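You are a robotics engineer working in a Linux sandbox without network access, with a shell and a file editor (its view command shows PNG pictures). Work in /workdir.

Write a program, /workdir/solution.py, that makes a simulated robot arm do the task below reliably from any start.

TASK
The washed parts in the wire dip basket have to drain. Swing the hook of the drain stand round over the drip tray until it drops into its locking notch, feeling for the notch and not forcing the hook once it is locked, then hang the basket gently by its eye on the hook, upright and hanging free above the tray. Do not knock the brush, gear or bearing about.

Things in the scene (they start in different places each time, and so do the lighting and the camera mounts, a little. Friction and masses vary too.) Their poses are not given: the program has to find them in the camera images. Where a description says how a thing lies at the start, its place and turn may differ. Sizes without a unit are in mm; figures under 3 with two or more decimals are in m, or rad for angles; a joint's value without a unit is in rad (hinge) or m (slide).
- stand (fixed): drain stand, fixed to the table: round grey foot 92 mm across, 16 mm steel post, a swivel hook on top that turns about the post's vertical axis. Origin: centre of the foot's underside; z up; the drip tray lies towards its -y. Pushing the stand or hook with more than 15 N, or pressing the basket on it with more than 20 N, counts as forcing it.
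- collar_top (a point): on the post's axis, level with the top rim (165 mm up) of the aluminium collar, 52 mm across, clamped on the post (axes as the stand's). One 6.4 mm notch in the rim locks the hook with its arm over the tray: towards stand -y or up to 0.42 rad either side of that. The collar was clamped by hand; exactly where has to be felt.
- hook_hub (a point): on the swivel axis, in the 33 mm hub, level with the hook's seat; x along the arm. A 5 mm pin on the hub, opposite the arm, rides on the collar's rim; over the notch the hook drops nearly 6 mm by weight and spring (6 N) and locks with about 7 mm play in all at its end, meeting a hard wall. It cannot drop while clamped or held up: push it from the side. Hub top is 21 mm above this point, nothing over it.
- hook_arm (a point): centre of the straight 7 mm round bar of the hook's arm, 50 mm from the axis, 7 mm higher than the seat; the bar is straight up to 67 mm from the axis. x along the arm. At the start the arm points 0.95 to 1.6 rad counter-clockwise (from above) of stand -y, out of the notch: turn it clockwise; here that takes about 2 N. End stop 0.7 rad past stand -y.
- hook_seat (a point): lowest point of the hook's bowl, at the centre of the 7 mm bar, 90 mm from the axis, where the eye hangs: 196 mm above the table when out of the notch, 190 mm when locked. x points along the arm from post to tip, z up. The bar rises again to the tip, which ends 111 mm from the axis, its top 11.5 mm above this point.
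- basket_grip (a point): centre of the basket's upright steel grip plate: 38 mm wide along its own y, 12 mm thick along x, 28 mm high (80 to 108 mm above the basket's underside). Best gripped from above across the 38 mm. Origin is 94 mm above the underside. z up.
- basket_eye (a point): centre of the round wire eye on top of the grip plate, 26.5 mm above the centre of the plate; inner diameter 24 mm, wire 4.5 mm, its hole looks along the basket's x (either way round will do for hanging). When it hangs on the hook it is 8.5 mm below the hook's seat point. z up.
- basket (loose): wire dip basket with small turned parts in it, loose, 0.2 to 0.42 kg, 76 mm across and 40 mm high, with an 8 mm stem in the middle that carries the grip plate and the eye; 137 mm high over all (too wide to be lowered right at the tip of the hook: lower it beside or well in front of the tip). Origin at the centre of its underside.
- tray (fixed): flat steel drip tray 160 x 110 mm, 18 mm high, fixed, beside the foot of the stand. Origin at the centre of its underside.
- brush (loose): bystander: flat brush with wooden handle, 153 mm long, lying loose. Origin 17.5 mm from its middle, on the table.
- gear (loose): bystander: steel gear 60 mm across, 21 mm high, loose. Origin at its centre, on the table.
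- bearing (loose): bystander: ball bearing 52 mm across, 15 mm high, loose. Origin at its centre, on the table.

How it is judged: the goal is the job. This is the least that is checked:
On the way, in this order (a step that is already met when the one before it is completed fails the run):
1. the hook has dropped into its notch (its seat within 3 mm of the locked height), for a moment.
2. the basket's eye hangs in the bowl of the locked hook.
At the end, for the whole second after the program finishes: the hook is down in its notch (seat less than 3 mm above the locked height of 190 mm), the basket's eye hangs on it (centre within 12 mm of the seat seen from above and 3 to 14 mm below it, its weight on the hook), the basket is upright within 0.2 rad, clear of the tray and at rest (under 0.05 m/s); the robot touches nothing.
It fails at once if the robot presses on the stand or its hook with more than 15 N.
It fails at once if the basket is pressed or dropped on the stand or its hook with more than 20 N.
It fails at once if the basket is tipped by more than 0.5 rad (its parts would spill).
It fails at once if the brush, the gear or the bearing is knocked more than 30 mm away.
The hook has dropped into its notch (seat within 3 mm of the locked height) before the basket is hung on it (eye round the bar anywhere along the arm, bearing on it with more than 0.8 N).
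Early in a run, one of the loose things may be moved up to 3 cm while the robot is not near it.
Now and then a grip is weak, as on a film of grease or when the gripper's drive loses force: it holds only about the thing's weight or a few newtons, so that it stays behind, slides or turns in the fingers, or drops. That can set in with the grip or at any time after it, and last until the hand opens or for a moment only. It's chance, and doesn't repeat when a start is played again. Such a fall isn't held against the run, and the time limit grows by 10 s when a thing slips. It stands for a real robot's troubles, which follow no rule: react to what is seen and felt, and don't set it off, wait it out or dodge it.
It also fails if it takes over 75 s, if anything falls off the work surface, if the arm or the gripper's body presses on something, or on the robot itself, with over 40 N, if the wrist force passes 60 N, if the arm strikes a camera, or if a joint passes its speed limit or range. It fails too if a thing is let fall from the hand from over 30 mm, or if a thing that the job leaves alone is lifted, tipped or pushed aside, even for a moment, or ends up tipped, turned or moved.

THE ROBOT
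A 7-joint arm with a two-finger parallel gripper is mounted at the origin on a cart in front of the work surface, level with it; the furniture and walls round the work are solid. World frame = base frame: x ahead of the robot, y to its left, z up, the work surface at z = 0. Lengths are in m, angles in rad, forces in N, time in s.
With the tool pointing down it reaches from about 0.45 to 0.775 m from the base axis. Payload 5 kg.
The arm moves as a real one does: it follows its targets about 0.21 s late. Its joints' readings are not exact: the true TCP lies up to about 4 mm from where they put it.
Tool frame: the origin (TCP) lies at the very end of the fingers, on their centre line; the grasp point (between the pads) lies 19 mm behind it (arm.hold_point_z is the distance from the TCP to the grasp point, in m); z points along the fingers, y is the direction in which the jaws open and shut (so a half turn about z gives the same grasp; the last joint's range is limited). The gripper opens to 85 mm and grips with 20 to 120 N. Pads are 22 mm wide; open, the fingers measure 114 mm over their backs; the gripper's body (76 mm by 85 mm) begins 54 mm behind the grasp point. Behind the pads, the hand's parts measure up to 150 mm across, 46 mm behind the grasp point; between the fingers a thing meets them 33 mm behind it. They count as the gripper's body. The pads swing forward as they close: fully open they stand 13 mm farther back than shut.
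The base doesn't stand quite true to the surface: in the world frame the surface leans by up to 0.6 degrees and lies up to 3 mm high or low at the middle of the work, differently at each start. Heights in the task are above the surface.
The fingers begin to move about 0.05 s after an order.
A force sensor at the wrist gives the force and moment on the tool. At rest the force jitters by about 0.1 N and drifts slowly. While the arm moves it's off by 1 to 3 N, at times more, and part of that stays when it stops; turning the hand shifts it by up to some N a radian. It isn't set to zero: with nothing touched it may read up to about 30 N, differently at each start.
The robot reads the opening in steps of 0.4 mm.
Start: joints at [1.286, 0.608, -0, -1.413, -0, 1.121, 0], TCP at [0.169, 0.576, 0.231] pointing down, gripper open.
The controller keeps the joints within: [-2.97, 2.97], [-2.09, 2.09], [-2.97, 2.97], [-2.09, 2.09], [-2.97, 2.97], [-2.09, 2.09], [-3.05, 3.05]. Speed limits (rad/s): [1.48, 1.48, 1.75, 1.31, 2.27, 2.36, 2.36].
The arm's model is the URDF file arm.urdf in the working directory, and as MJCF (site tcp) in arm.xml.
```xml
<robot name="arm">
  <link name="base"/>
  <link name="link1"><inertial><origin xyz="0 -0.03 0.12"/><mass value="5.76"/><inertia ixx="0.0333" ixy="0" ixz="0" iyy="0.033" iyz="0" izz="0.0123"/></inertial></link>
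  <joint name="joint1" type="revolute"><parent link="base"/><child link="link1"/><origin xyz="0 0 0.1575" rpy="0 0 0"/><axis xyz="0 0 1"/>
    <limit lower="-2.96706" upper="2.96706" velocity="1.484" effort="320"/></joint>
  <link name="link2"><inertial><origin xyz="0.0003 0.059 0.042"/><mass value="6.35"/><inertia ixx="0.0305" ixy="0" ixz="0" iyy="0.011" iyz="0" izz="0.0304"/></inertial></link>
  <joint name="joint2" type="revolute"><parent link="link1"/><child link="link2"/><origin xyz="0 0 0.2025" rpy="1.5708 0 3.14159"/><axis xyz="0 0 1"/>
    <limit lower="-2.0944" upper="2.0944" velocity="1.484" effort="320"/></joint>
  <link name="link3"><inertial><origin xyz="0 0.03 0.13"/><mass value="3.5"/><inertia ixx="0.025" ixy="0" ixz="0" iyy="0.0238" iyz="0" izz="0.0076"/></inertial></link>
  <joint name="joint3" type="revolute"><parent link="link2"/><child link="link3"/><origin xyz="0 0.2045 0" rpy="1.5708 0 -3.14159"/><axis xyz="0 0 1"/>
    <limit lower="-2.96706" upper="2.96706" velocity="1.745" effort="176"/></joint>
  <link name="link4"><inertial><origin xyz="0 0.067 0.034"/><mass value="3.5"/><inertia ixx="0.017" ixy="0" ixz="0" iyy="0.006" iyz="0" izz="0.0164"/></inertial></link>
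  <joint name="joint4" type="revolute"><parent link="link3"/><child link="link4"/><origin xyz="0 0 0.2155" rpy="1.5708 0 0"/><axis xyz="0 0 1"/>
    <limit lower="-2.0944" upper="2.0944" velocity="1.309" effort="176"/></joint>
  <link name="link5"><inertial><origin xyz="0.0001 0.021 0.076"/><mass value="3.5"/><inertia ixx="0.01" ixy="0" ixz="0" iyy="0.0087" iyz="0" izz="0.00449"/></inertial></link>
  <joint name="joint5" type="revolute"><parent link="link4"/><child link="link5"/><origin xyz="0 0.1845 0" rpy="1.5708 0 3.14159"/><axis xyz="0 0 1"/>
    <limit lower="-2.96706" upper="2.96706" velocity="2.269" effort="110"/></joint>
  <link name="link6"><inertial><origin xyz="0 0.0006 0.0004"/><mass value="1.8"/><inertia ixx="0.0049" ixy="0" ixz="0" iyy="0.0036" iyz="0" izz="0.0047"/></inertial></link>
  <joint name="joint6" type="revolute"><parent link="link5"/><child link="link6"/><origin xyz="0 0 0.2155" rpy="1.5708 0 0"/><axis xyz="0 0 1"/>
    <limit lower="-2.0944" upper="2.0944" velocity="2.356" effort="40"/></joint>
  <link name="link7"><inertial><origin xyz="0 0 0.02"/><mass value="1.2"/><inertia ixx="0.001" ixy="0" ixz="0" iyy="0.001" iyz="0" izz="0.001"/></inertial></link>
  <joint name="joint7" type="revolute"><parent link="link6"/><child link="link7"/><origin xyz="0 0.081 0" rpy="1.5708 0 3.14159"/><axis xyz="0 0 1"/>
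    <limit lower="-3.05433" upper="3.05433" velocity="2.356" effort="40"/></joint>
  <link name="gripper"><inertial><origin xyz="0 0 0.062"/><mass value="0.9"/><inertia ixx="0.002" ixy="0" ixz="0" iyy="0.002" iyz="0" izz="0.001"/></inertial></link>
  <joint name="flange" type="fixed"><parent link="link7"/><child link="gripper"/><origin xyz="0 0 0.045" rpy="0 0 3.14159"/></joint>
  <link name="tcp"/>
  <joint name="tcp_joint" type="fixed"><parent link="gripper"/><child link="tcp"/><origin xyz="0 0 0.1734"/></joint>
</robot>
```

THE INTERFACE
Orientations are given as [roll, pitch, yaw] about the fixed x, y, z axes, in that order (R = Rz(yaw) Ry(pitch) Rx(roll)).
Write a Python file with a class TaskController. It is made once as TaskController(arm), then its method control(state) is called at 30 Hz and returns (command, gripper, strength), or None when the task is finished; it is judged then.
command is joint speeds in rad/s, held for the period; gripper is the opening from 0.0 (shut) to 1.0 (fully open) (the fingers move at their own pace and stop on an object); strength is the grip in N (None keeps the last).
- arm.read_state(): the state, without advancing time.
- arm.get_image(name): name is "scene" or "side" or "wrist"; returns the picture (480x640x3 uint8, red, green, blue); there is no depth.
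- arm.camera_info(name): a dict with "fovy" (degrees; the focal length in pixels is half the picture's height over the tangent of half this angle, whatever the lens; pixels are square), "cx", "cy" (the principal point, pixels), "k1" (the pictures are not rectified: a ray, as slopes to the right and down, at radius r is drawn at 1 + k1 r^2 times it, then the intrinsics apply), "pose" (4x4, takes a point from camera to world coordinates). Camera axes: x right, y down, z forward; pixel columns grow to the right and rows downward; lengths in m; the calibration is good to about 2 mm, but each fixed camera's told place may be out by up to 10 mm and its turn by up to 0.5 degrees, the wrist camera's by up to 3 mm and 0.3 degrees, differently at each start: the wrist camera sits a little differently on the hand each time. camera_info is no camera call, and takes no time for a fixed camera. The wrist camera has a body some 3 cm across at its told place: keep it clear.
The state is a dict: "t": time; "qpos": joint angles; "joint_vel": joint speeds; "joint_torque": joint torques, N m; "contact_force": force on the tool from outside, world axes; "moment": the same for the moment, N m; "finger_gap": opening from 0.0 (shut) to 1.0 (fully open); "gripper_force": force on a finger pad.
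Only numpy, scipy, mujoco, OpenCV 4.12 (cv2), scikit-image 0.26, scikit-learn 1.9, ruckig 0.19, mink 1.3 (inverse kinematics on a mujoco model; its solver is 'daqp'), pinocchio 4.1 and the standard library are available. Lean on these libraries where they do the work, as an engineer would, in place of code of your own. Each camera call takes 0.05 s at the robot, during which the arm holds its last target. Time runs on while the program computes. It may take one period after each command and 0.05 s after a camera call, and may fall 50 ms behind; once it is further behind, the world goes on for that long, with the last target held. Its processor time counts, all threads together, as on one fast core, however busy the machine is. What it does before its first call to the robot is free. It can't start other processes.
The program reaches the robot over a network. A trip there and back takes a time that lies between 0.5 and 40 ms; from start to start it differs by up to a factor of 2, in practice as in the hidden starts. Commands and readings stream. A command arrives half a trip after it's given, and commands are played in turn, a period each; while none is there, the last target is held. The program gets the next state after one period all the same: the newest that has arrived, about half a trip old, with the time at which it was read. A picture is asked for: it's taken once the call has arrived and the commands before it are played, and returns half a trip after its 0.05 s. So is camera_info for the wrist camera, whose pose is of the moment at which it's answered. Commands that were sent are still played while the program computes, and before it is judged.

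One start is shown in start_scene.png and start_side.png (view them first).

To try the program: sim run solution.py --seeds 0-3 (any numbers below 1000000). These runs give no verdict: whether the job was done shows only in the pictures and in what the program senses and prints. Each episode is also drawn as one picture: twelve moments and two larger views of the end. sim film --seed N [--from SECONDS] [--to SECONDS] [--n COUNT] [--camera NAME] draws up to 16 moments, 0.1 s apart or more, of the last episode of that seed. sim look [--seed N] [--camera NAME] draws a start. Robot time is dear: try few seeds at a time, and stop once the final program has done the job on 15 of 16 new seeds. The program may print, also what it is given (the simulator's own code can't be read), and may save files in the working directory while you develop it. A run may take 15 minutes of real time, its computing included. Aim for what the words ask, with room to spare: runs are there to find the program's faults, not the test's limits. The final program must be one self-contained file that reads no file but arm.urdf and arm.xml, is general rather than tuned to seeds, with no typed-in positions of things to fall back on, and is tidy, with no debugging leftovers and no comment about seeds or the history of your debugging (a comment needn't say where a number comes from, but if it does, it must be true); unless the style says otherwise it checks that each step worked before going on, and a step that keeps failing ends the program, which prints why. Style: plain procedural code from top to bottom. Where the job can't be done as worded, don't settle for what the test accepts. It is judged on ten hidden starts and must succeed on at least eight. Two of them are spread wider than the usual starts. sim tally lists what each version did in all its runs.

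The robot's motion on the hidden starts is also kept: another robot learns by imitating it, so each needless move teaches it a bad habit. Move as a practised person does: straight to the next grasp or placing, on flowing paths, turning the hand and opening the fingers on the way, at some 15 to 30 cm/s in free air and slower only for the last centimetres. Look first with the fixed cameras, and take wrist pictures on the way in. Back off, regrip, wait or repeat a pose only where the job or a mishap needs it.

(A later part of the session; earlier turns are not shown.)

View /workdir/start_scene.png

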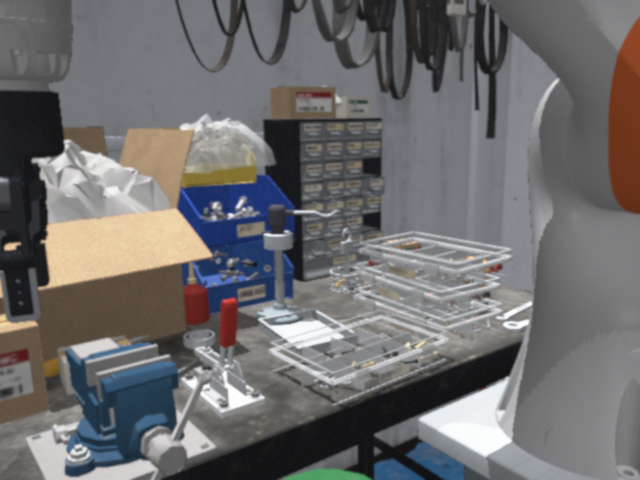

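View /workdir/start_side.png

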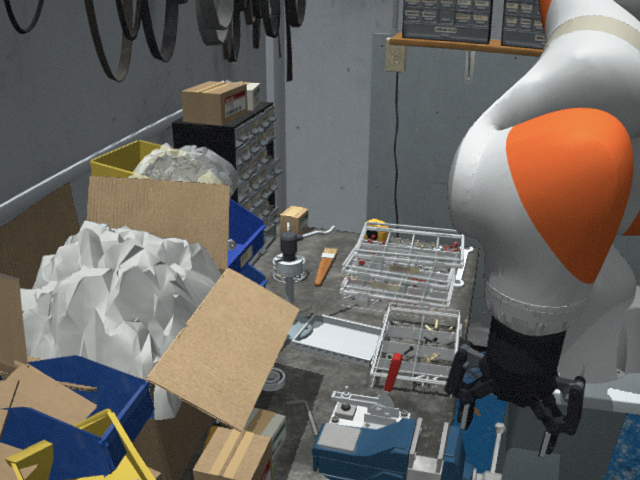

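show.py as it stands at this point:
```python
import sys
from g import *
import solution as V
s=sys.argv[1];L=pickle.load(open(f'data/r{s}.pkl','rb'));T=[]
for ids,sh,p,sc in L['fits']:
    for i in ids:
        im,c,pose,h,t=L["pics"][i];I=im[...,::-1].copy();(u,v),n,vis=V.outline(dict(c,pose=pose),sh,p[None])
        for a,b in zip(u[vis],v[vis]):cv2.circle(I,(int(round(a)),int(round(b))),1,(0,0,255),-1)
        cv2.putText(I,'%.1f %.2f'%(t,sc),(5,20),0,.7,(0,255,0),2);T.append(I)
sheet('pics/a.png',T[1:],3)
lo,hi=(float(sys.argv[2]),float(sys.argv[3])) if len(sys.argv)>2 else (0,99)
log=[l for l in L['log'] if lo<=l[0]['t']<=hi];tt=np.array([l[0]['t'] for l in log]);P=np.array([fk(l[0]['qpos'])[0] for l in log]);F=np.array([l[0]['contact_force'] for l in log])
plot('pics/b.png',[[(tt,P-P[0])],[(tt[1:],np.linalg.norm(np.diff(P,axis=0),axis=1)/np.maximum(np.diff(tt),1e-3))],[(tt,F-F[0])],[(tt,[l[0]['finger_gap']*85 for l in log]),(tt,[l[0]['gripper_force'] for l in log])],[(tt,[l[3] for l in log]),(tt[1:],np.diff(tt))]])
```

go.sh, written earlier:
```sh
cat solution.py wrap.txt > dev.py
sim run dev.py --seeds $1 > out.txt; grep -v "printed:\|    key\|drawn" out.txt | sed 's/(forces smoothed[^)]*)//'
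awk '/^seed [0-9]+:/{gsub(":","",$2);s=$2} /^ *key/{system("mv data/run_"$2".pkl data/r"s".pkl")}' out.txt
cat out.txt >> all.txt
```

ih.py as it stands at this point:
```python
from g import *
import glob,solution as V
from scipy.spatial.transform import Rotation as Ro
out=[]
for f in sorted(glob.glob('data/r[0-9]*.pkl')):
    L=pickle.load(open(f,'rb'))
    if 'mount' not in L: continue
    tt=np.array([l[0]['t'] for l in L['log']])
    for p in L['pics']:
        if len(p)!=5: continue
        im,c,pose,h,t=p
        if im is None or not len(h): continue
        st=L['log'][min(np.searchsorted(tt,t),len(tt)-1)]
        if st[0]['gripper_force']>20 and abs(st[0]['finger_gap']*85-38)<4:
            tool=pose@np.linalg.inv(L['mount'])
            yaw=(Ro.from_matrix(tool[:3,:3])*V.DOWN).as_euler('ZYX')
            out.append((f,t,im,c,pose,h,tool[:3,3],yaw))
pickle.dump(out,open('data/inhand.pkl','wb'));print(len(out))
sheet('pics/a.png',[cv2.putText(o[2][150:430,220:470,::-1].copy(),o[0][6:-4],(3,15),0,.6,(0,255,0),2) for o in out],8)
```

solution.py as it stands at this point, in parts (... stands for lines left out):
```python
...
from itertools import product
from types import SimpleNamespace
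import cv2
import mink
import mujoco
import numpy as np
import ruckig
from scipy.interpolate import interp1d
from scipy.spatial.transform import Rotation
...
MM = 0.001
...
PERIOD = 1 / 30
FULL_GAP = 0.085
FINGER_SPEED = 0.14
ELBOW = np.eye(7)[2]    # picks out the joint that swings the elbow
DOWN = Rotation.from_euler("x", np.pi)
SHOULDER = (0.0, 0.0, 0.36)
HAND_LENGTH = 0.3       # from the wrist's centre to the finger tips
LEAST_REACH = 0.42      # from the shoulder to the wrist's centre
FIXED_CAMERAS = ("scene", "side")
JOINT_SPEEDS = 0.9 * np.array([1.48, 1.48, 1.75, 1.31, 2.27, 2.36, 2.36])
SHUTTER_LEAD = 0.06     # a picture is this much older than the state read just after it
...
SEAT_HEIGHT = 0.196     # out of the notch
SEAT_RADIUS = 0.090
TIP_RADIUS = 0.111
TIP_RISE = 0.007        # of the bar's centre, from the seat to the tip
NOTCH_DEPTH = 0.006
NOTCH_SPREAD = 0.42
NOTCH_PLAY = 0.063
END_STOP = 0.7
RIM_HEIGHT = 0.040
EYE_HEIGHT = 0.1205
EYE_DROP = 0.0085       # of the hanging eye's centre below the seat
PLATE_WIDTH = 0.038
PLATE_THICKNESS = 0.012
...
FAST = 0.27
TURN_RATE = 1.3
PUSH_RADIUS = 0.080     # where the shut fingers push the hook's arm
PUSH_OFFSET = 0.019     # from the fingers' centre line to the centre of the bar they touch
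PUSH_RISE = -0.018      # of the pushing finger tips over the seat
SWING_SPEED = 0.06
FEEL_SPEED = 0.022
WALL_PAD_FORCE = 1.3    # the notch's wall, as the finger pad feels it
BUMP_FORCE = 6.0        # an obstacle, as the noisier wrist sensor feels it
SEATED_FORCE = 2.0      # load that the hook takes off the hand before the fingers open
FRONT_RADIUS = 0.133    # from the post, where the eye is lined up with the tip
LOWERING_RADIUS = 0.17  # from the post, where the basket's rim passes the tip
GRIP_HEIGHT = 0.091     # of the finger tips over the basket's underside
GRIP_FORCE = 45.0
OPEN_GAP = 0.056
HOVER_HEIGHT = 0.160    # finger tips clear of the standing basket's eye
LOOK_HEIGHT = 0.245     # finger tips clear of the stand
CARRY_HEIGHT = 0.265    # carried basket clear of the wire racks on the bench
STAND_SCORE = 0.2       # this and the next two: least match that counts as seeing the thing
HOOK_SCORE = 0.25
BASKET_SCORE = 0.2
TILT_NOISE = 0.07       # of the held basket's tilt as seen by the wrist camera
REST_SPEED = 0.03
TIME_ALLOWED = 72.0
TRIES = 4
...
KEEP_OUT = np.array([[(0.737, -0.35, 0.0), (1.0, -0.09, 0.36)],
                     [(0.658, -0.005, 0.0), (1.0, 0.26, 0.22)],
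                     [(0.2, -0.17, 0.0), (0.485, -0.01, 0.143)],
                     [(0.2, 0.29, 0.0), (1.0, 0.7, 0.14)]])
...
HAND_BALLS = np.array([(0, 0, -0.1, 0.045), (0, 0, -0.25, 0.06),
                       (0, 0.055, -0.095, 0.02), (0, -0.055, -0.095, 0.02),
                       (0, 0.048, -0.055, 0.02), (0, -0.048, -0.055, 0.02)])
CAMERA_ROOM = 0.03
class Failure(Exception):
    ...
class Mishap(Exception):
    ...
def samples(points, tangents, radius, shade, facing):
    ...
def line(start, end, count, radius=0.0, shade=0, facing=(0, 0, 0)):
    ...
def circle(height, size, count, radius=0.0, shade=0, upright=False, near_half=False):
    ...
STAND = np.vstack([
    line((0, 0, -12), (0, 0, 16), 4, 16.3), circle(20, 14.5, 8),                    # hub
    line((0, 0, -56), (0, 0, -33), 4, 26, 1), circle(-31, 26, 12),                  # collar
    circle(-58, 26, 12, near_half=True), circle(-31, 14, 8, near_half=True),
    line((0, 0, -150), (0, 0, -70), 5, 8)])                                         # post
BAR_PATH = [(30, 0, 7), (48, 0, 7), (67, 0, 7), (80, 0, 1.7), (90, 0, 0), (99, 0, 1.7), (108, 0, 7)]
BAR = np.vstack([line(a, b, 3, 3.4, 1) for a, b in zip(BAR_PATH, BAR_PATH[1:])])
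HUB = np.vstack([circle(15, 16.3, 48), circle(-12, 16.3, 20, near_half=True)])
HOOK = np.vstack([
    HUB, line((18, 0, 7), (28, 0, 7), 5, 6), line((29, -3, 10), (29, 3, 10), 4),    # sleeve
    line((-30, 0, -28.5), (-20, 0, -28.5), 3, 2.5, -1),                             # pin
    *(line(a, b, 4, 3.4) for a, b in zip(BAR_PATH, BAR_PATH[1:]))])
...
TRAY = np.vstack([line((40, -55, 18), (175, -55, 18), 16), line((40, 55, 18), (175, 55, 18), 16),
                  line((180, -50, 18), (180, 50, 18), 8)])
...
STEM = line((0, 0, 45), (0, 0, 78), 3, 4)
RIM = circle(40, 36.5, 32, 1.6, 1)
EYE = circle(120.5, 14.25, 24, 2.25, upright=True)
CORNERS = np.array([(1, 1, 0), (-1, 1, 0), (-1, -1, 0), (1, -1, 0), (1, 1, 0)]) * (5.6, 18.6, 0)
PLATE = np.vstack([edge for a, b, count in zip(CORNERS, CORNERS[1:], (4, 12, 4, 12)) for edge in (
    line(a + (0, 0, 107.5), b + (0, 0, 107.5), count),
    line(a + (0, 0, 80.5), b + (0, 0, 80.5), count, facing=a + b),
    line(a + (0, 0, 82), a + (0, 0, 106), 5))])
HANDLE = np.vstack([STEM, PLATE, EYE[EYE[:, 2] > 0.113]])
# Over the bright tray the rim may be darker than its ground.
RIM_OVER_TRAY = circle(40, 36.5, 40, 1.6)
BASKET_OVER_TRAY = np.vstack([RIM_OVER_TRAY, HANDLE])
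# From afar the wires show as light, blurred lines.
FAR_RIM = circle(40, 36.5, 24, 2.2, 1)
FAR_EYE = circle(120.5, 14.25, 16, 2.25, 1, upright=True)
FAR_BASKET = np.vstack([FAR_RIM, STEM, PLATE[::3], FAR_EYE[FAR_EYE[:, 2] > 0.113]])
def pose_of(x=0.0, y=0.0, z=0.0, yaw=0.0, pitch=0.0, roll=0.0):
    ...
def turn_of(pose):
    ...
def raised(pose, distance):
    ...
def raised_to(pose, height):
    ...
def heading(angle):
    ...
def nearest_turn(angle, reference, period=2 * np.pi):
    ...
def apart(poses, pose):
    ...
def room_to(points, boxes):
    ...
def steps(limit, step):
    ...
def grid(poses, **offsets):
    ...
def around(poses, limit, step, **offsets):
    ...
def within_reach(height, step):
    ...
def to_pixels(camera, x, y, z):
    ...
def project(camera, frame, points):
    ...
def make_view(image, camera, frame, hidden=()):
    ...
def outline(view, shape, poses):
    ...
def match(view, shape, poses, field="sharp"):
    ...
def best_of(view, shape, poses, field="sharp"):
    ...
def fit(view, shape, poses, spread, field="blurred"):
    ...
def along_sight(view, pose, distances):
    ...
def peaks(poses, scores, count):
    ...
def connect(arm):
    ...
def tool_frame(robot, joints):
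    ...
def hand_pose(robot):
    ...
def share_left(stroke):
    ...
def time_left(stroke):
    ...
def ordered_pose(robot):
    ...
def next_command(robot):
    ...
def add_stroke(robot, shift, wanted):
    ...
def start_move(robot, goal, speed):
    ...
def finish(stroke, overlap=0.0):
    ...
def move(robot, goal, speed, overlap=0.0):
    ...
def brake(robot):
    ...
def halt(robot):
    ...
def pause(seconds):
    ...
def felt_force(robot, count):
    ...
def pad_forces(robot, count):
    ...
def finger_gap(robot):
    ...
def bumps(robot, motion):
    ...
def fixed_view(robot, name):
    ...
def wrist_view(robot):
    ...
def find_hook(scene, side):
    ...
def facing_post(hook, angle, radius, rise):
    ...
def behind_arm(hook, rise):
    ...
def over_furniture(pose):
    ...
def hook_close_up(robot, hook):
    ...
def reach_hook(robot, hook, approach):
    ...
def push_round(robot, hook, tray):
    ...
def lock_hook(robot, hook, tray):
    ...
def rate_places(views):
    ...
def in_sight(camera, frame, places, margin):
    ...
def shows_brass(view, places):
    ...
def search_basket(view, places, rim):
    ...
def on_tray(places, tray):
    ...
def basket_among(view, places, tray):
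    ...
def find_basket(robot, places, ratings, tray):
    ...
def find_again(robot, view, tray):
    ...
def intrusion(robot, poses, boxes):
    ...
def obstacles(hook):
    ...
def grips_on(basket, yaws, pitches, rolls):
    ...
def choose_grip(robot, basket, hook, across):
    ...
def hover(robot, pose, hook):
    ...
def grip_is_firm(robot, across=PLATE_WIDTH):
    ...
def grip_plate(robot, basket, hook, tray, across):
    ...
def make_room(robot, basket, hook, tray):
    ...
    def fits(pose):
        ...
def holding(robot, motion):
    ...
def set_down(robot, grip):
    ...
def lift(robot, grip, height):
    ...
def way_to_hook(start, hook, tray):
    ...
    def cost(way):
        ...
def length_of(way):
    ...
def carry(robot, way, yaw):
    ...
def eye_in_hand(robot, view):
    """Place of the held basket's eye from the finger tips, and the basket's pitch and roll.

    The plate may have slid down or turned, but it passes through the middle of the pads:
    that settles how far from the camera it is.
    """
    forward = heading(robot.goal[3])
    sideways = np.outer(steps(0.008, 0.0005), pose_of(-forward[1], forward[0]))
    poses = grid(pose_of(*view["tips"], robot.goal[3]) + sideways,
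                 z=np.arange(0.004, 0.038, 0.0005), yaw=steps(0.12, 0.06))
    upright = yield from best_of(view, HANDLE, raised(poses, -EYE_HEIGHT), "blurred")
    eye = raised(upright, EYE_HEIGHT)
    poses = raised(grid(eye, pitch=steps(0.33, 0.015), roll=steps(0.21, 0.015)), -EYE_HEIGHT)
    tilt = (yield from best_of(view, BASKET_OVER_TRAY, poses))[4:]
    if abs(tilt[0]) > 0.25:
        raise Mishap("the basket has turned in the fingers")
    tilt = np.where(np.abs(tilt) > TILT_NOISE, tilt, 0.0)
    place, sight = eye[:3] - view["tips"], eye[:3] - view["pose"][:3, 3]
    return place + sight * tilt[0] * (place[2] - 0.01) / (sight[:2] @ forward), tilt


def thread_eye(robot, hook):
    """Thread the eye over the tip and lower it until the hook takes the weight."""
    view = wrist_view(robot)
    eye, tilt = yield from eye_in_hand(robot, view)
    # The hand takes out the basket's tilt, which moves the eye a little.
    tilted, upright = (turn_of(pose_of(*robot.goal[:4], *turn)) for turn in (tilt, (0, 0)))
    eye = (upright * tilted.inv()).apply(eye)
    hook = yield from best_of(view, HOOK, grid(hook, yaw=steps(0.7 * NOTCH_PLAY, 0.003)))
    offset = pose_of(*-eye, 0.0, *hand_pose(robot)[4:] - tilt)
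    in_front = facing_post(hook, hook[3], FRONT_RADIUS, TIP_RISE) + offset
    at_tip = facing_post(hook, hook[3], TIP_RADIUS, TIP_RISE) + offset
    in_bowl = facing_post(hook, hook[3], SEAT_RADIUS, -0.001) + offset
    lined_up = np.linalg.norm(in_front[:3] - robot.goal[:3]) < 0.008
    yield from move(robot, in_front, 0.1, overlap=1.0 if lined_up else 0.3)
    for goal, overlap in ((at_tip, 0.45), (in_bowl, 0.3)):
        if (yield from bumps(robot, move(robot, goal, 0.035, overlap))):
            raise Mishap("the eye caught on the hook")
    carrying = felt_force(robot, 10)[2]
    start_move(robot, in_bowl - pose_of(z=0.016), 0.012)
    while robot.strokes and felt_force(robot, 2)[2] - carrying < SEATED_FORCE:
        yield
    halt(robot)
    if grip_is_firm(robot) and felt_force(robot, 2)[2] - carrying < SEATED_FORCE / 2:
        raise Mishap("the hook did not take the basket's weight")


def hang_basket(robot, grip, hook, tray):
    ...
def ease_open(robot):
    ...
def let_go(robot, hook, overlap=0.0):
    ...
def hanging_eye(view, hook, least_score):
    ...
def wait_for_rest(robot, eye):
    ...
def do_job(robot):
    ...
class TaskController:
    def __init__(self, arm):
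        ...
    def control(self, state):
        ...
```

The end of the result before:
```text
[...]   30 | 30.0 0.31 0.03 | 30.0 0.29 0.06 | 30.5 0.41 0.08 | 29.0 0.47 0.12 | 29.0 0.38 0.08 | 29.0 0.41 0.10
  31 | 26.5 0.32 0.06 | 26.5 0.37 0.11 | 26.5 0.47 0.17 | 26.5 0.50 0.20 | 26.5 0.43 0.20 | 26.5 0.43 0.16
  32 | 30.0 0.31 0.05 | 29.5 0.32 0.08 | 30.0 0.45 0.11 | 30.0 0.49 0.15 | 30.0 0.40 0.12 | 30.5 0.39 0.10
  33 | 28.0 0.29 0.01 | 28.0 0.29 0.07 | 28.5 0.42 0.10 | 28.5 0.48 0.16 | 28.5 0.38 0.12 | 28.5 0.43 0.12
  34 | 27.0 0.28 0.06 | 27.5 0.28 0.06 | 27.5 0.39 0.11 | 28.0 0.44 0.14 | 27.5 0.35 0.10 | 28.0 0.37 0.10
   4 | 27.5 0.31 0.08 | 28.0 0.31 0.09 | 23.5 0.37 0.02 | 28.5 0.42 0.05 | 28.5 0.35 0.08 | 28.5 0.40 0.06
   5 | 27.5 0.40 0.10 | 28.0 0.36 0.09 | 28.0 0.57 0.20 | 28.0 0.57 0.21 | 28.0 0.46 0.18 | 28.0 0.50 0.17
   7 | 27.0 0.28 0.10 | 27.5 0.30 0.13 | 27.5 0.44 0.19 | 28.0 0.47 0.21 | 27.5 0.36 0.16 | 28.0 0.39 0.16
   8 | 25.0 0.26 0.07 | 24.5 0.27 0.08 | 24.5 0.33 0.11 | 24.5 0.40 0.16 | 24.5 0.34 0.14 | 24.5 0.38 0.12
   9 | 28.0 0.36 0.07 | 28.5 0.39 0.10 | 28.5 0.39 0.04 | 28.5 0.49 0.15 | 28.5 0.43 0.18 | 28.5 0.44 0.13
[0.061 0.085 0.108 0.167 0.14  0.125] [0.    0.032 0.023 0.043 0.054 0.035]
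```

```bash
cd /workdir && export OMP_NUM_THREADS=1 OPENBLAS_NUM_THREADS=1; grep -c HELD_HANDLE solution.py; python3 - <<'E'
s=open('solution.py').read()
def R(a,b):
    global s
    assert s.count(a)==1,a
    s=s.replace(a,b)
R("""# Over the bright tray""","""# In the hand, shadows draw false edges on the plate, so the eye counts for most.
NEAR_EYE = circle(120.5, 14.25, 96, 2.25, upright=True)
HELD_HANDLE = np.vstack([PLATE, NEAR_EYE[NEAR_EYE[:, 2] > 0.113]])
# Over the bright tray""")
R("""best_of(view, HANDLE, raised(poses, -EYE_HEIGHT), "blurred")""","""best_of(view, HELD_HANDLE, raised(poses, -EYE_HEIGHT))""")
R("""    for goal, overlap in ((at_tip, 0.45), (in_bowl, 0.3)):
        if (yield from bumps(robot, move(robot, goal, 0.035, overlap))):""","""    for goal, speed, overlap in ((at_tip, 0.02, 0.42), (in_bowl, 0.03, 0.3)):
        if (yield from bumps(robot, move(robot, goal, speed, overlap))):""")
open('solution.py','w').write(s)
E
cat > ih3.py <<'E'
import pickle,numpy as np,time
from solution import *
def run(g):
    try:
        while 1: next(g)
    except StopIteration as e: return e.value
for f,t,im,c,pose,h,tips,ypr in pickle.load(open('data/inhand.pkl','rb')):
    v=dict(make_view(im,c,pose,h),tips=tips);t=time.process_time()
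    p,tl=run(eye_in_hand(SimpleNamespace(goal=pose_of(*tips,*ypr)),v))
    print(f[6:-4],np.round(p*1e3,1),tl.round(2),'%.3f'%(time.process_time()-t))
E
python3 ih3.py; bash go.sh 102
```

```text
0
0 [-0.1 -0.5 29.5] [0. 0.] 0.085
0 [ 0.   0.  27.5] [0. 0.] 0.085
10 [ 0.7  2.9 30. ] [0. 0.] 0.086
102 [-0.4  1.4 27.5] [0. 0.] 0.085
102 [-0.4  1.4 28. ] [0. 0.] 0.084
102 [-0.4  1.4 28. ] [0. 0.] 0.084
102 [-0.4  1.4 28.5] [0. 0.] 0.084
11 [-0.1  0.5 29.5] [0. 0.] 0.082
12 [-0.2  1.  23.5] [0. 0.] 0.088
13 [ 0.1 -0.5 29. ] [0. 0.] 0.087
14 [-0.2  3.  28.5] [0. 0.] 0.082
15 [ 0.9  3.4 27. ] [0. 0.] 0.083
16 [ 0.7  1.3 29.5] [0. 0.] 0.083
17 [-0.4  4.5 29.5] [0. 0.] 0.079
18 [ 0.1  0.5 28.5] [0. 0.] 0.080
19 [ 0.8  1.9 29.5] [0. 0.] 0.082
2 [ 0.4  0.9 27.5] [0. 0.] 0.080
20 [-0.1  1.  26.5] [0. 0.] 0.079
21 [-0.2  1.  25.5] [0. 0.] 0.078
22 [ 0.2  0.5 29. ] [0. 0.] 0.080
23 [ 0.   2.5 29. ] [0. 0.] 0.078
24 [-0.5  3.  26. ] [0. 0.] 0.077
25 [ 0.6  1.4 23.5] [0.   0.07] 0.080
26 [-0.2  2.5 28. ] [0. 0.] 0.085
27 [-0.3 -1.  30. ] [0. 0.] 0.085
28 [ 0.5  2.4 31. ] [0. 0.] 0.085
29 [ 0.5  0.9 29. ] [0. 0.] 0.084
3 [-0.4  2.5 28.5] [ 0.   -0.09] 0.084
30 [ 0.1  1.  29. ] [0. 0.] 0.084
31 [ 0.3 -0.9 26.5] [0. 0.] 0.087
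32 [-0.2  1.5 30. ] [0. 0.] 0.079
33 [ 0.4  0.9 28.5] [0. 0.] 0.079
34 [-0.1  2.  27.5] [0. 0.] 0.078
4 [-0.1  1.  28.5] [0. 0.] 0.079
5 [ 0.  0. 28.] [0. 0.] 0.075
7 [-0.1  1.5 27.5] [0. 0.] 0.075
8 [ 0.6  1.9 24.5] [0. 0.] 0.075
9 [-0.2 -0.5 28.5] [0. 0.] 0.090
seed 102: ran (22.79 s)
  peaks : {'wrist_N': 10.36, 'joint_speed': 0.58}
    15.60 held [-0.0004, 0.0014, 0.0275] [0.0, 0.0] pic 7
    Done: the hook is locked and the basket hangs on it.
1 run
```

```bash
cd /workdir && sim run solution.py --seeds 104-109 | sed 's/(forces smoothed[^)]*)//'
```

```text
seed 104: ran (24.2 s)
  peaks : {'wrist_N': 9.99, 'joint_speed': 0.73}
  printed:
    Done: the hook is locked and the basket hangs on it.
seed 105: ran (24.72 s)
  peaks : {'wrist_N': 9.56, 'joint_speed': 0.61}
  printed:
    Done: the hook is locked and the basket hangs on it.
seed 106: ran (11.13 s)
  peaks : {'wrist_N': 1.55, 'joint_speed': 0.34}
  printed:
    Stopped: the hook swung past the tray without meeting the notch's wall.
seed 107: ran (26.82 s)
  peaks : {'wrist_N': 9.19, 'joint_speed': 0.66}
  printed:
    Done: the hook is locked and the basket hangs on it.
seed 108: ran (26.85 s)
  peaks : {'wrist_N': 13.35, 'joint_speed': 0.52}
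  printed:
    Done: the hook is locked and the basket hangs on it.
seed 109: ran (25.49 s)
  peaks : {'wrist_N': 12.79, 'joint_speed': 0.52}
  printed:
    Done: the hook is locked and the basket hangs on it.
seed 104 drawn, picture: /workdir/pics/film_94_104.png
seed 105 drawn, picture: /workdir/pics/film_94_105.png
seed 106 drawn, picture: /workdir/pics/film_94_106.png
seed 107 drawn, picture: /workdir/pics/film_94_107.png
seed 108 drawn, picture: /workdir/pics/film_94_108.png
seed 109 drawn, picture: /workdir/pics/film_94_109.png
6 run
```

```bash
cd /workdir && bash go.sh 106; export OMP_NUM_THREADS=1; python3 show.py 106; python3 -c "
import pickle,numpy as np
L=pickle.load(open('data/r106.pkl','rb'))
for f in L['fits']:print(f[0],len(f[1]),f[2].round(3),round(f[3],2))
for l in L['log'][::15]:print(round(l[0]['t'],1),l[1].round(3))"
```

View /workdir/pics/film_94_106.png

View /workdir/pics/a.png

```text
seed 106: ran (11.13 s)
  peaks : {'wrist_N': 1.55, 'joint_speed': 0.34}
    Stopped: the hook swung past the tray without meeting the notch's wall.
1 run
[0] 66 [0.631 0.078 0.197 0.    0.    0.   ] 0.51
[2] 136 [0.603 0.093 0.196 1.178 0.    0.   ] 0.4
[2] 40 [0.603 0.093 0.    0.238 0.    0.   ] 0.03
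[3] 136 [0.603 0.091 0.198 0.971 0.    0.   ] 0.36
0.0 [0.169 0.576 0.231 1.286 0.    0.   ]
0.7 [0.2   0.546 0.235 1.088 0.    0.   ]
1.2 [0.296 0.453 0.245 0.471 0.    0.   ]
1.7 [ 0.393  0.36   0.255 -0.148  0.     0.   ]
2.2 [ 0.49   0.266  0.266 -0.768  0.     0.   ]
2.7 [ 0.577  0.182  0.275 -1.325  0.     0.   ]
3.2 [ 0.589  0.174  0.248 -1.413 -0.    -0.   ]
3.7 [ 0.603  0.173  0.209 -1.576 -0.    -0.   ]
4.2 [ 0.603  0.173  0.178 -1.576 -0.    -0.   ]
4.8 [ 0.618  0.171  0.18  -1.763 -0.    -0.   ]
5.3 [ 0.645  0.161  0.185 -2.127 -0.    -0.   ]
5.8 [ 0.655  0.153  0.2   -2.28  -0.    -0.   ]
6.3 [ 0.663  0.146  0.201 -2.417 -0.    -0.   ]
6.8 [ 0.67   0.137  0.201 -2.555 -0.    -0.   ]
7.3 [ 0.675  0.127  0.201 -2.692 -0.    -0.   ]
7.8 [ 0.679  0.117  0.201 -2.83  -0.    -0.   ]
8.3 [ 0.682  0.106  0.201 -2.967 -0.    -0.   ]
8.8 [ 0.683  0.096  0.201 -3.105 -0.    -0.   ]
9.3 [ 0.683  0.085  0.201 -3.242 -0.    -0.   ]
9.8 [ 0.681  0.074  0.201 -3.37  -0.    -0.   ]
```

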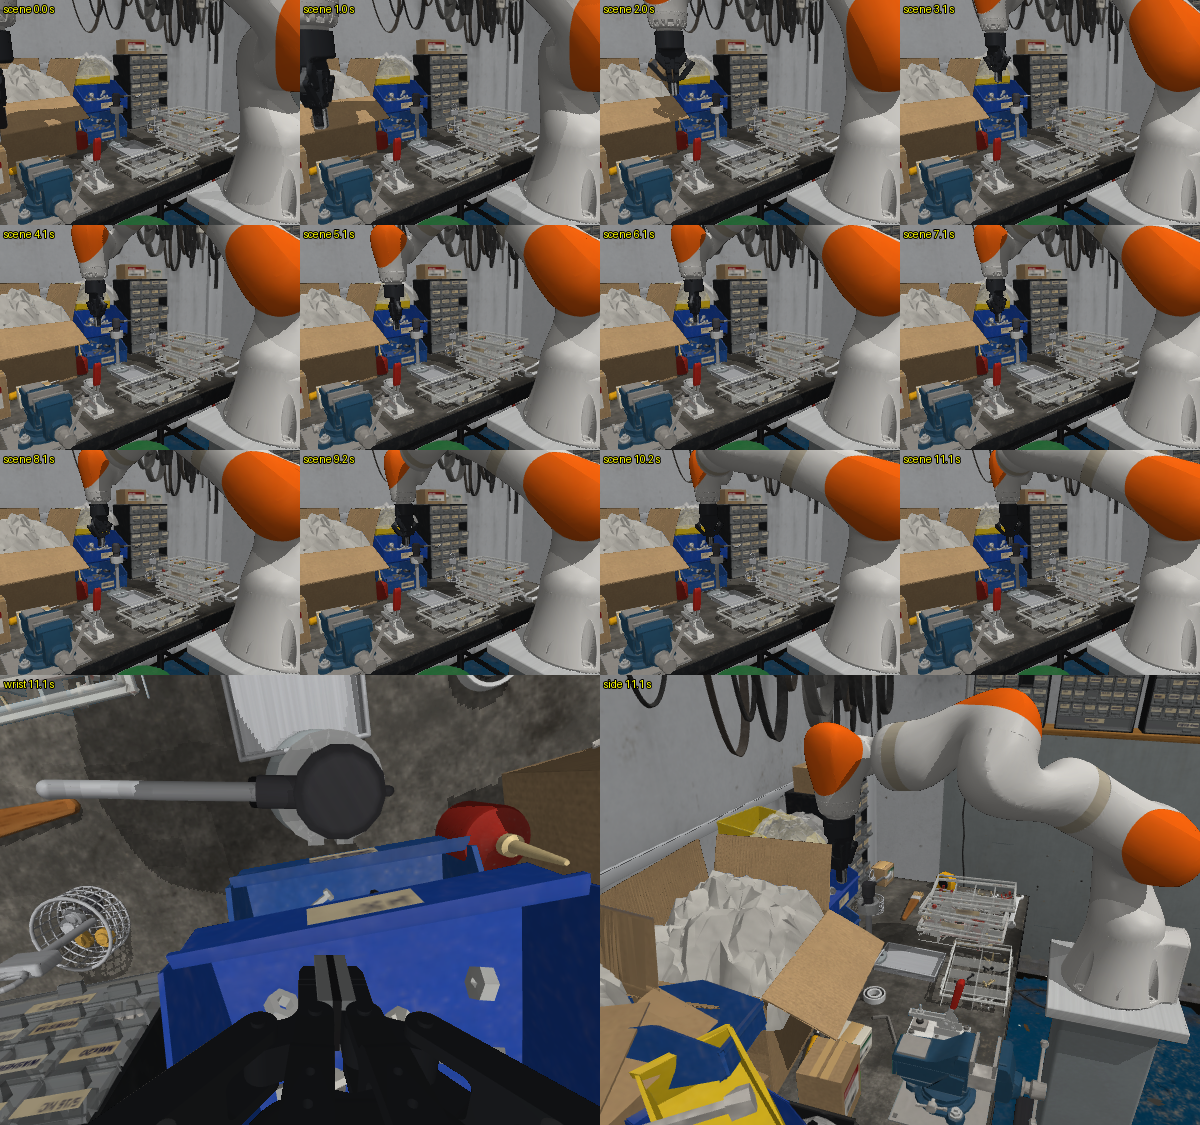

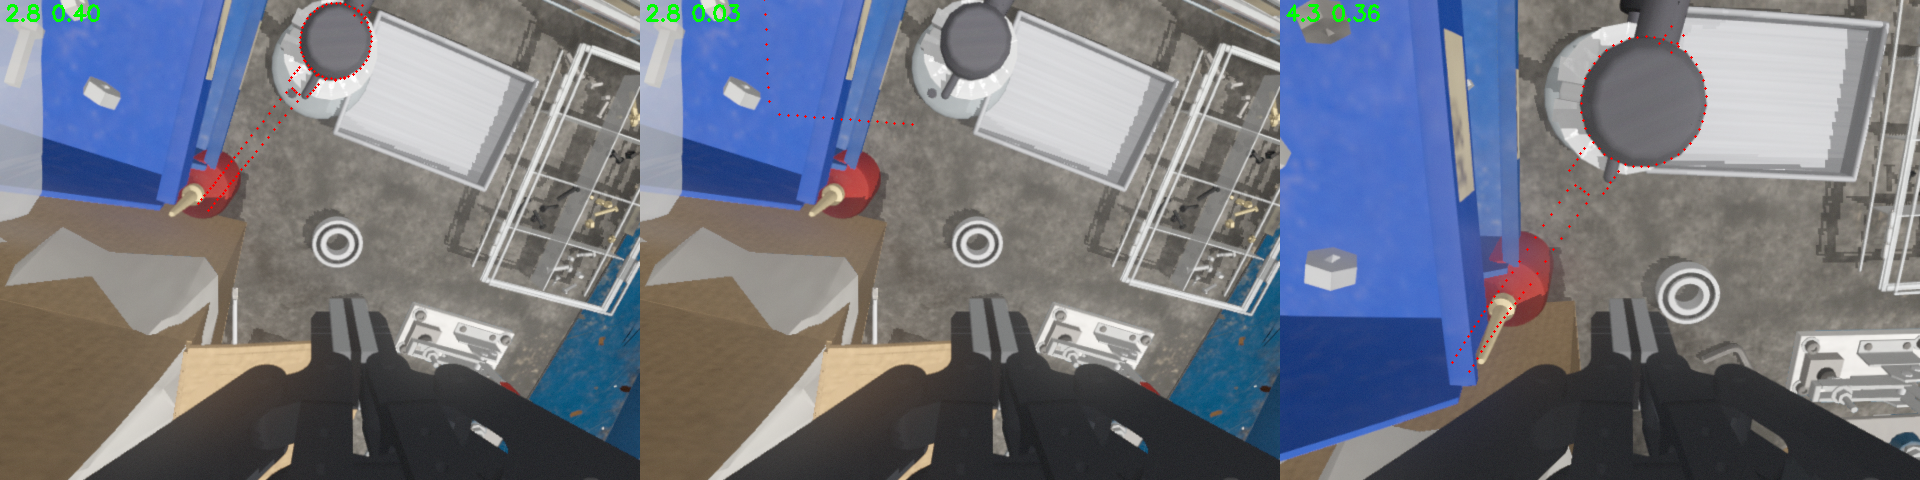

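```bash
cd /workdir && export OMP_NUM_THREADS=1 OPENBLAS_NUM_THREADS=1; cat > fb.py <<'E'
import pickle,numpy as np,glob,cv2
from solution import *
def run(g):
    try:
        while 1: next(g)
    except StopIteration as e: return e.value
out=[]
for f in sorted(glob.glob('data/r[0-9]*.pkl')):
    L=pickle.load(open(f,'rb'))
    vs=[make_view(p[0],p[1],p[1]['pose'] if 0 else p[2]) for p in L['pics'][:2]]
    h=run(find_hook(*vs))
    F=[x for x in L['fits'] if x[0]==[2] and len(x[1])>100]
    if not F: print(f,'none');continue
    tr=np.array(F[-1][2]);
    if '106' in f: tr[3]=-1.95
    out.append((f[6:-4],vs,h,tr,L['pics'][:4]))
pickle.dump(out,open('data/fb.pkl','wb'))
E
python3 fb.py; cat > fb2.py <<'E'
import pickle,numpy as np,glob,cv2
from solution import *
def run(g):
    try:
        while 1: next(g)
    except StopIteration as e: return e.value
Y=np.arange(0,2*np.pi,0.02)
for n,vs,h,tr,pics in pickle.load(open('data/fb.pkl','rb')):
    P=grid(pose_of(*h[:3]),z=steps(.002,.002),yaw=Y)
    b=[run(match(v,BAR,P)) for v in vs];near=abs(nearest_turn(P[:,3],tr[3])-tr[3])<.3
    T=grid(pose_of(*h[:2]),yaw=Y);t=[run(match(v,TRAY,T,'blurred')) for v in vs]
    nt=abs(nearest_turn(Y,tr[3]-1.27)-tr[3]+1.27)<.5
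    w=make_view(*pics[2][:4]);tr6=pose_of(*tr[:4])
    TP=grid(tr6,z=[-SEAT_HEIGHT],yaw=np.arange(-1.7,-.85,.01));ts=run(match(w,TRAY,TP,'blurred'))
    f=lambda s,m:'%.2f/%.2f'%(s[m].max(),s[~m].max())
    print('%4s'%n,'err %3.0f %3.0f %.2f'%(*(h-tr6)[:2]*1e3,nearest_turn(h[3],tr[3])-tr[3]),'bar',f(b[0],near),f(b[1],near),f(b[0]+b[1],near),'tray',f(t[0],nt),f(t[1],nt),f(t[0]+t[1],nt),'| arm %.2f tray %.2f s %.2f wbar %.2f'%(tr[3]%6.283,TP[ts.argmax(),3]%6.283,ts.max(),run(match(w,HOOK[-48:],tr6[None]))[0]),tr[:2].round(2))
E
python3 fb2.py
```

```text
   0 err   0  -5 0.04 bar 0.76/0.57 0.62/0.21 1.06/0.42 tray 0.50/0.33 0.58/0.26 0.93/0.51 | arm 4.42 tray 2.97 s 0.60 wbar 0.82 [0.59 0.11]
  10 err   7   5 0.02 bar 0.79/0.45 0.64/0.29 1.43/0.72 tray 0.47/0.37 0.45/0.17 0.91/0.42 | arm 4.48 tray 3.02 s 0.37 wbar 0.44 [0.6  0.15]
 102 err   5  -8 0.02 bar 0.79/0.49 0.56/0.30 1.26/0.66 tray 0.43/0.42 0.51/0.27 0.88/0.59 | arm 4.08 tray 3.07 s 0.67 wbar 0.64 [0.57 0.15]
 106 err  -2   4 -2.95 bar 0.41/0.34 0.12/0.28 0.53/0.55 tray 0.60/0.50 0.68/0.41 1.28/0.82 | arm 4.33 tray 3.11 s 0.59 wbar 0.00 [0.6  0.09]
  11 err  21 -11 0.00 bar 0.79/0.50 0.73/0.10 1.45/0.42 tray 0.45/0.32 0.53/0.24 0.96/0.54 | arm 4.14 tray 2.93 s 0.63 wbar 0.65 [0.57 0.14]
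  12 err   8  -4 0.05 bar 0.79/0.76 0.68/0.20 1.47/0.82 tray 0.36/0.34 0.63/0.19 0.95/0.46 | arm 3.95 tray 2.98 s 0.58 wbar 0.52 [0.58 0.18]
  13 err  -5  -0 0.07 bar 0.80/0.62 0.59/0.37 1.34/0.71 tray 0.42/0.38 0.58/0.19 0.96/0.45 | arm 4.17 tray 2.99 s 0.54 wbar 0.50 [0.6  0.17]
  14 err   9   1 0.02 bar 0.79/0.45 0.69/0.23 1.47/0.63 tray 0.45/0.35 0.59/0.27 1.01/0.61 | arm 4.72 tray 3.28 s 0.52 wbar 0.48 [0.6  0.12]
  15 err   4  -9 0.03 bar 0.84/0.76 0.57/0.28 1.01/0.95 tray 0.43/0.43 0.55/0.21 0.96/0.49 | arm 4.41 tray 2.93 s 0.47 wbar 0.44 [0.59 0.17]
  16 err   8  -3 0.02 bar 0.80/0.74 0.73/0.52 1.32/0.53 tray 0.47/0.32 0.50/0.23 0.93/0.49 | arm 4.14 tray 3.12 s 0.45 wbar 0.38 [0.59 0.13]
  17 err  -6  12 0.02 bar 0.67/0.61 0.62/0.14 1.18/0.41 tray 0.55/0.33 0.52/0.32 1.04/0.56 | arm 4.18 tray 3.08 s 0.57 wbar 0.23 [0.6 0.1]
  18 err   9  -7 0.01 bar 0.82/0.54 0.61/0.21 1.43/0.53 tray 0.42/0.33 0.54/0.21 0.96/0.47 | arm 4.13 tray 2.95 s 0.62 wbar 0.72 [0.58 0.16]
  19 err  15   2 0.01 bar 0.77/0.40 0.73/0.28 1.50/0.63 tray 0.29/0.33 0.53/0.40 0.81/0.58 | arm 4.51 tray 2.96 s 0.54 wbar 0.34 [0.58 0.17]
   2 err  18   0 0.01 bar 0.75/0.74 0.62/0.14 1.01/0.59 tray 0.54/0.36 0.57/0.31 0.94/0.60 | arm 4.29 tray 2.97 s 0.71 wbar 0.05 [0.58 0.11]
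  20 err  15 -17 0.01 bar 0.76/0.48 0.68/0.15 1.43/0.37 tray 0.39/0.31 0.57/0.29 0.94/0.53 | arm 4.51 tray 3.15 s 0.54 wbar 0.78 [0.58 0.14]
  21 err -12   6 -0.00 bar 0.79/0.75 0.64/0.17 1.19/0.53 tray 0.58/0.37 0.63/0.26 1.20/0.60 | arm 4.06 tray 2.96 s 0.65 wbar 0.47 [0.6  0.15]
  22 err   2  -6 -0.01 bar 0.84/0.44 0.69/0.21 1.43/0.52 tray 0.47/0.33 0.55/0.19 0.96/0.44 | arm 4.55 tray 3.21 s 0.73 wbar 0.66 [0.59 0.15]
  23 err   3  -5 0.04 bar 0.78/0.51 0.71/0.13 1.45/0.43 tray 0.44/0.27 0.50/0.20 0.94/0.45 | arm 4.20 tray 2.96 s 0.50 wbar 0.82 [0.59 0.15]
  24 err   6   5 0.00 bar 0.80/0.50 0.64/0.29 1.44/0.68 tray 0.50/0.31 0.60/0.28 1.10/0.47 | arm 4.56 tray 3.11 s 0.62 wbar 0.49 [0.58 0.13]
  25 err   4 -15 0.00 bar 0.50/0.51 0.54/0.13 0.96/0.53 tray 0.43/0.38 0.52/0.32 0.88/0.68 | arm 4.54 tray 3.08 s 0.52 wbar 0.75 [0.57 0.09]
  26 err  -1  13 0.02 bar 0.75/0.51 0.72/0.21 1.41/0.57 tray 0.50/0.37 0.60/0.34 1.03/0.54 | arm 4.50 tray 3.22 s 0.58 wbar 0.38 [0.59 0.11]
  27 err -16  15 0.02 bar 0.81/0.53 0.72/0.21 1.51/0.66 tray 0.54/0.37 0.60/0.21 1.13/0.53 | arm 4.28 tray 3.05 s 0.73 wbar 0.31 [0.59 0.14]
  28 err   2   1 -0.01 bar 0.80/0.59 0.75/0.24 1.54/0.37 tray 0.38/0.36 0.50/0.21 0.85/0.45 | arm 4.11 tray 2.93 s 0.57 wbar 0.56 [0.6  0.18]
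  29 err  -6   9 0.05 bar 0.79/0.48 0.76/0.12 1.49/0.47 tray 0.47/0.29 0.60/0.23 1.06/0.47 | arm 4.49 tray 3.06 s 0.54 wbar 0.41 [0.57 0.14]
   3 err   2   5 0.03 bar 0.71/0.51 0.72/0.14 1.34/0.46 tray 0.39/0.36 0.61/0.33 0.97/0.58 | arm 4.37 tray 3.17 s 0.54 wbar 0.53 [0.57 0.11]
  30 err  16  -4 -0.00 bar 0.77/0.68 0.69/0.41 1.45/0.58 tray 0.39/0.37 0.53/0.25 0.91/0.55 | arm 4.30 tray 3.17 s 0.67 wbar 0.69 [0.58 0.13]
  31 err  -8   4 0.02 bar 0.56/0.46 0.76/0.27 1.08/0.48 tray 0.59/0.33 0.58/0.32 1.11/0.56 | arm 4.46 tray 3.10 s 0.71 wbar 0.41 [0.6  0.08]
  32 err   5   2 0.03 bar 0.81/0.62 0.65/0.22 1.41/0.66 tray 0.61/0.37 0.60/0.21 1.20/0.50 | arm 4.21 tray 3.09 s 0.56 wbar 0.23 [0.57 0.14]
  33 err  -2 -12 0.00 bar 0.77/0.63 0.62/0.26 1.36/0.38 tray 0.39/0.32 0.44/0.20 0.82/0.50 | arm 4.16 tray 3.03 s 0.67 wbar 0.65 [0.59 0.15]
  34 err  -9  16 0.02 bar 0.79/0.39 0.64/0.13 1.37/0.37 tray 0.50/0.37 0.59/0.37 1.07/0.62 | arm 4.74 tray 3.18 s 0.58 wbar 0.24 [0.57 0.17]
   4 err   3   2 0.00 bar 0.45/0.45 0.71/0.21 0.62/0.56 tray 0.57/0.31 0.54/0.27 1.08/0.44 | arm 4.52 tray 2.96 s 0.54 wbar 0.54 [0.6  0.14]
   5 err  -1   6 0.03 bar 0.31/0.35 0.66/0.29 0.58/0.54 tray 0.50/0.36 0.64/0.20 1.03/0.48 | arm 4.41 tray 2.99 s 0.61 wbar 0.26 [0.6  0.17]
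   6 err  -3  14 0.02 bar 0.77/0.67 0.65/0.27 1.42/0.60 tray 0.50/0.37 0.52/0.26 1.01/0.57 | arm 4.08 tray 3.09 s 0.47 wbar 0.29 [0.59 0.12]
   7 err  12  -8 0.17 bar 0.81/0.69 0.51/0.35 1.07/0.51 tray 0.39/0.38 0.53/0.21 0.87/0.48 | arm 4.17 tray 3.01 s 0.52 wbar 0.18 [0.59 0.17]
   8 err  -4   4 0.02 bar 0.79/0.45 0.71/0.09 1.44/0.41 tray 0.49/0.33 0.53/0.21 0.99/0.48 | arm 4.36 tray 3.24 s 0.71 wbar 0.08 [0.58 0.18]
   9 err   4   3 0.02 bar 0.80/0.51 0.70/0.32 1.25/0.50 tray 0.48/0.32 0.55/0.23 1.01/0.51 | arm 4.52 tray 3.29 s 0.53 wbar 0.52 [0.6  0.13]
```

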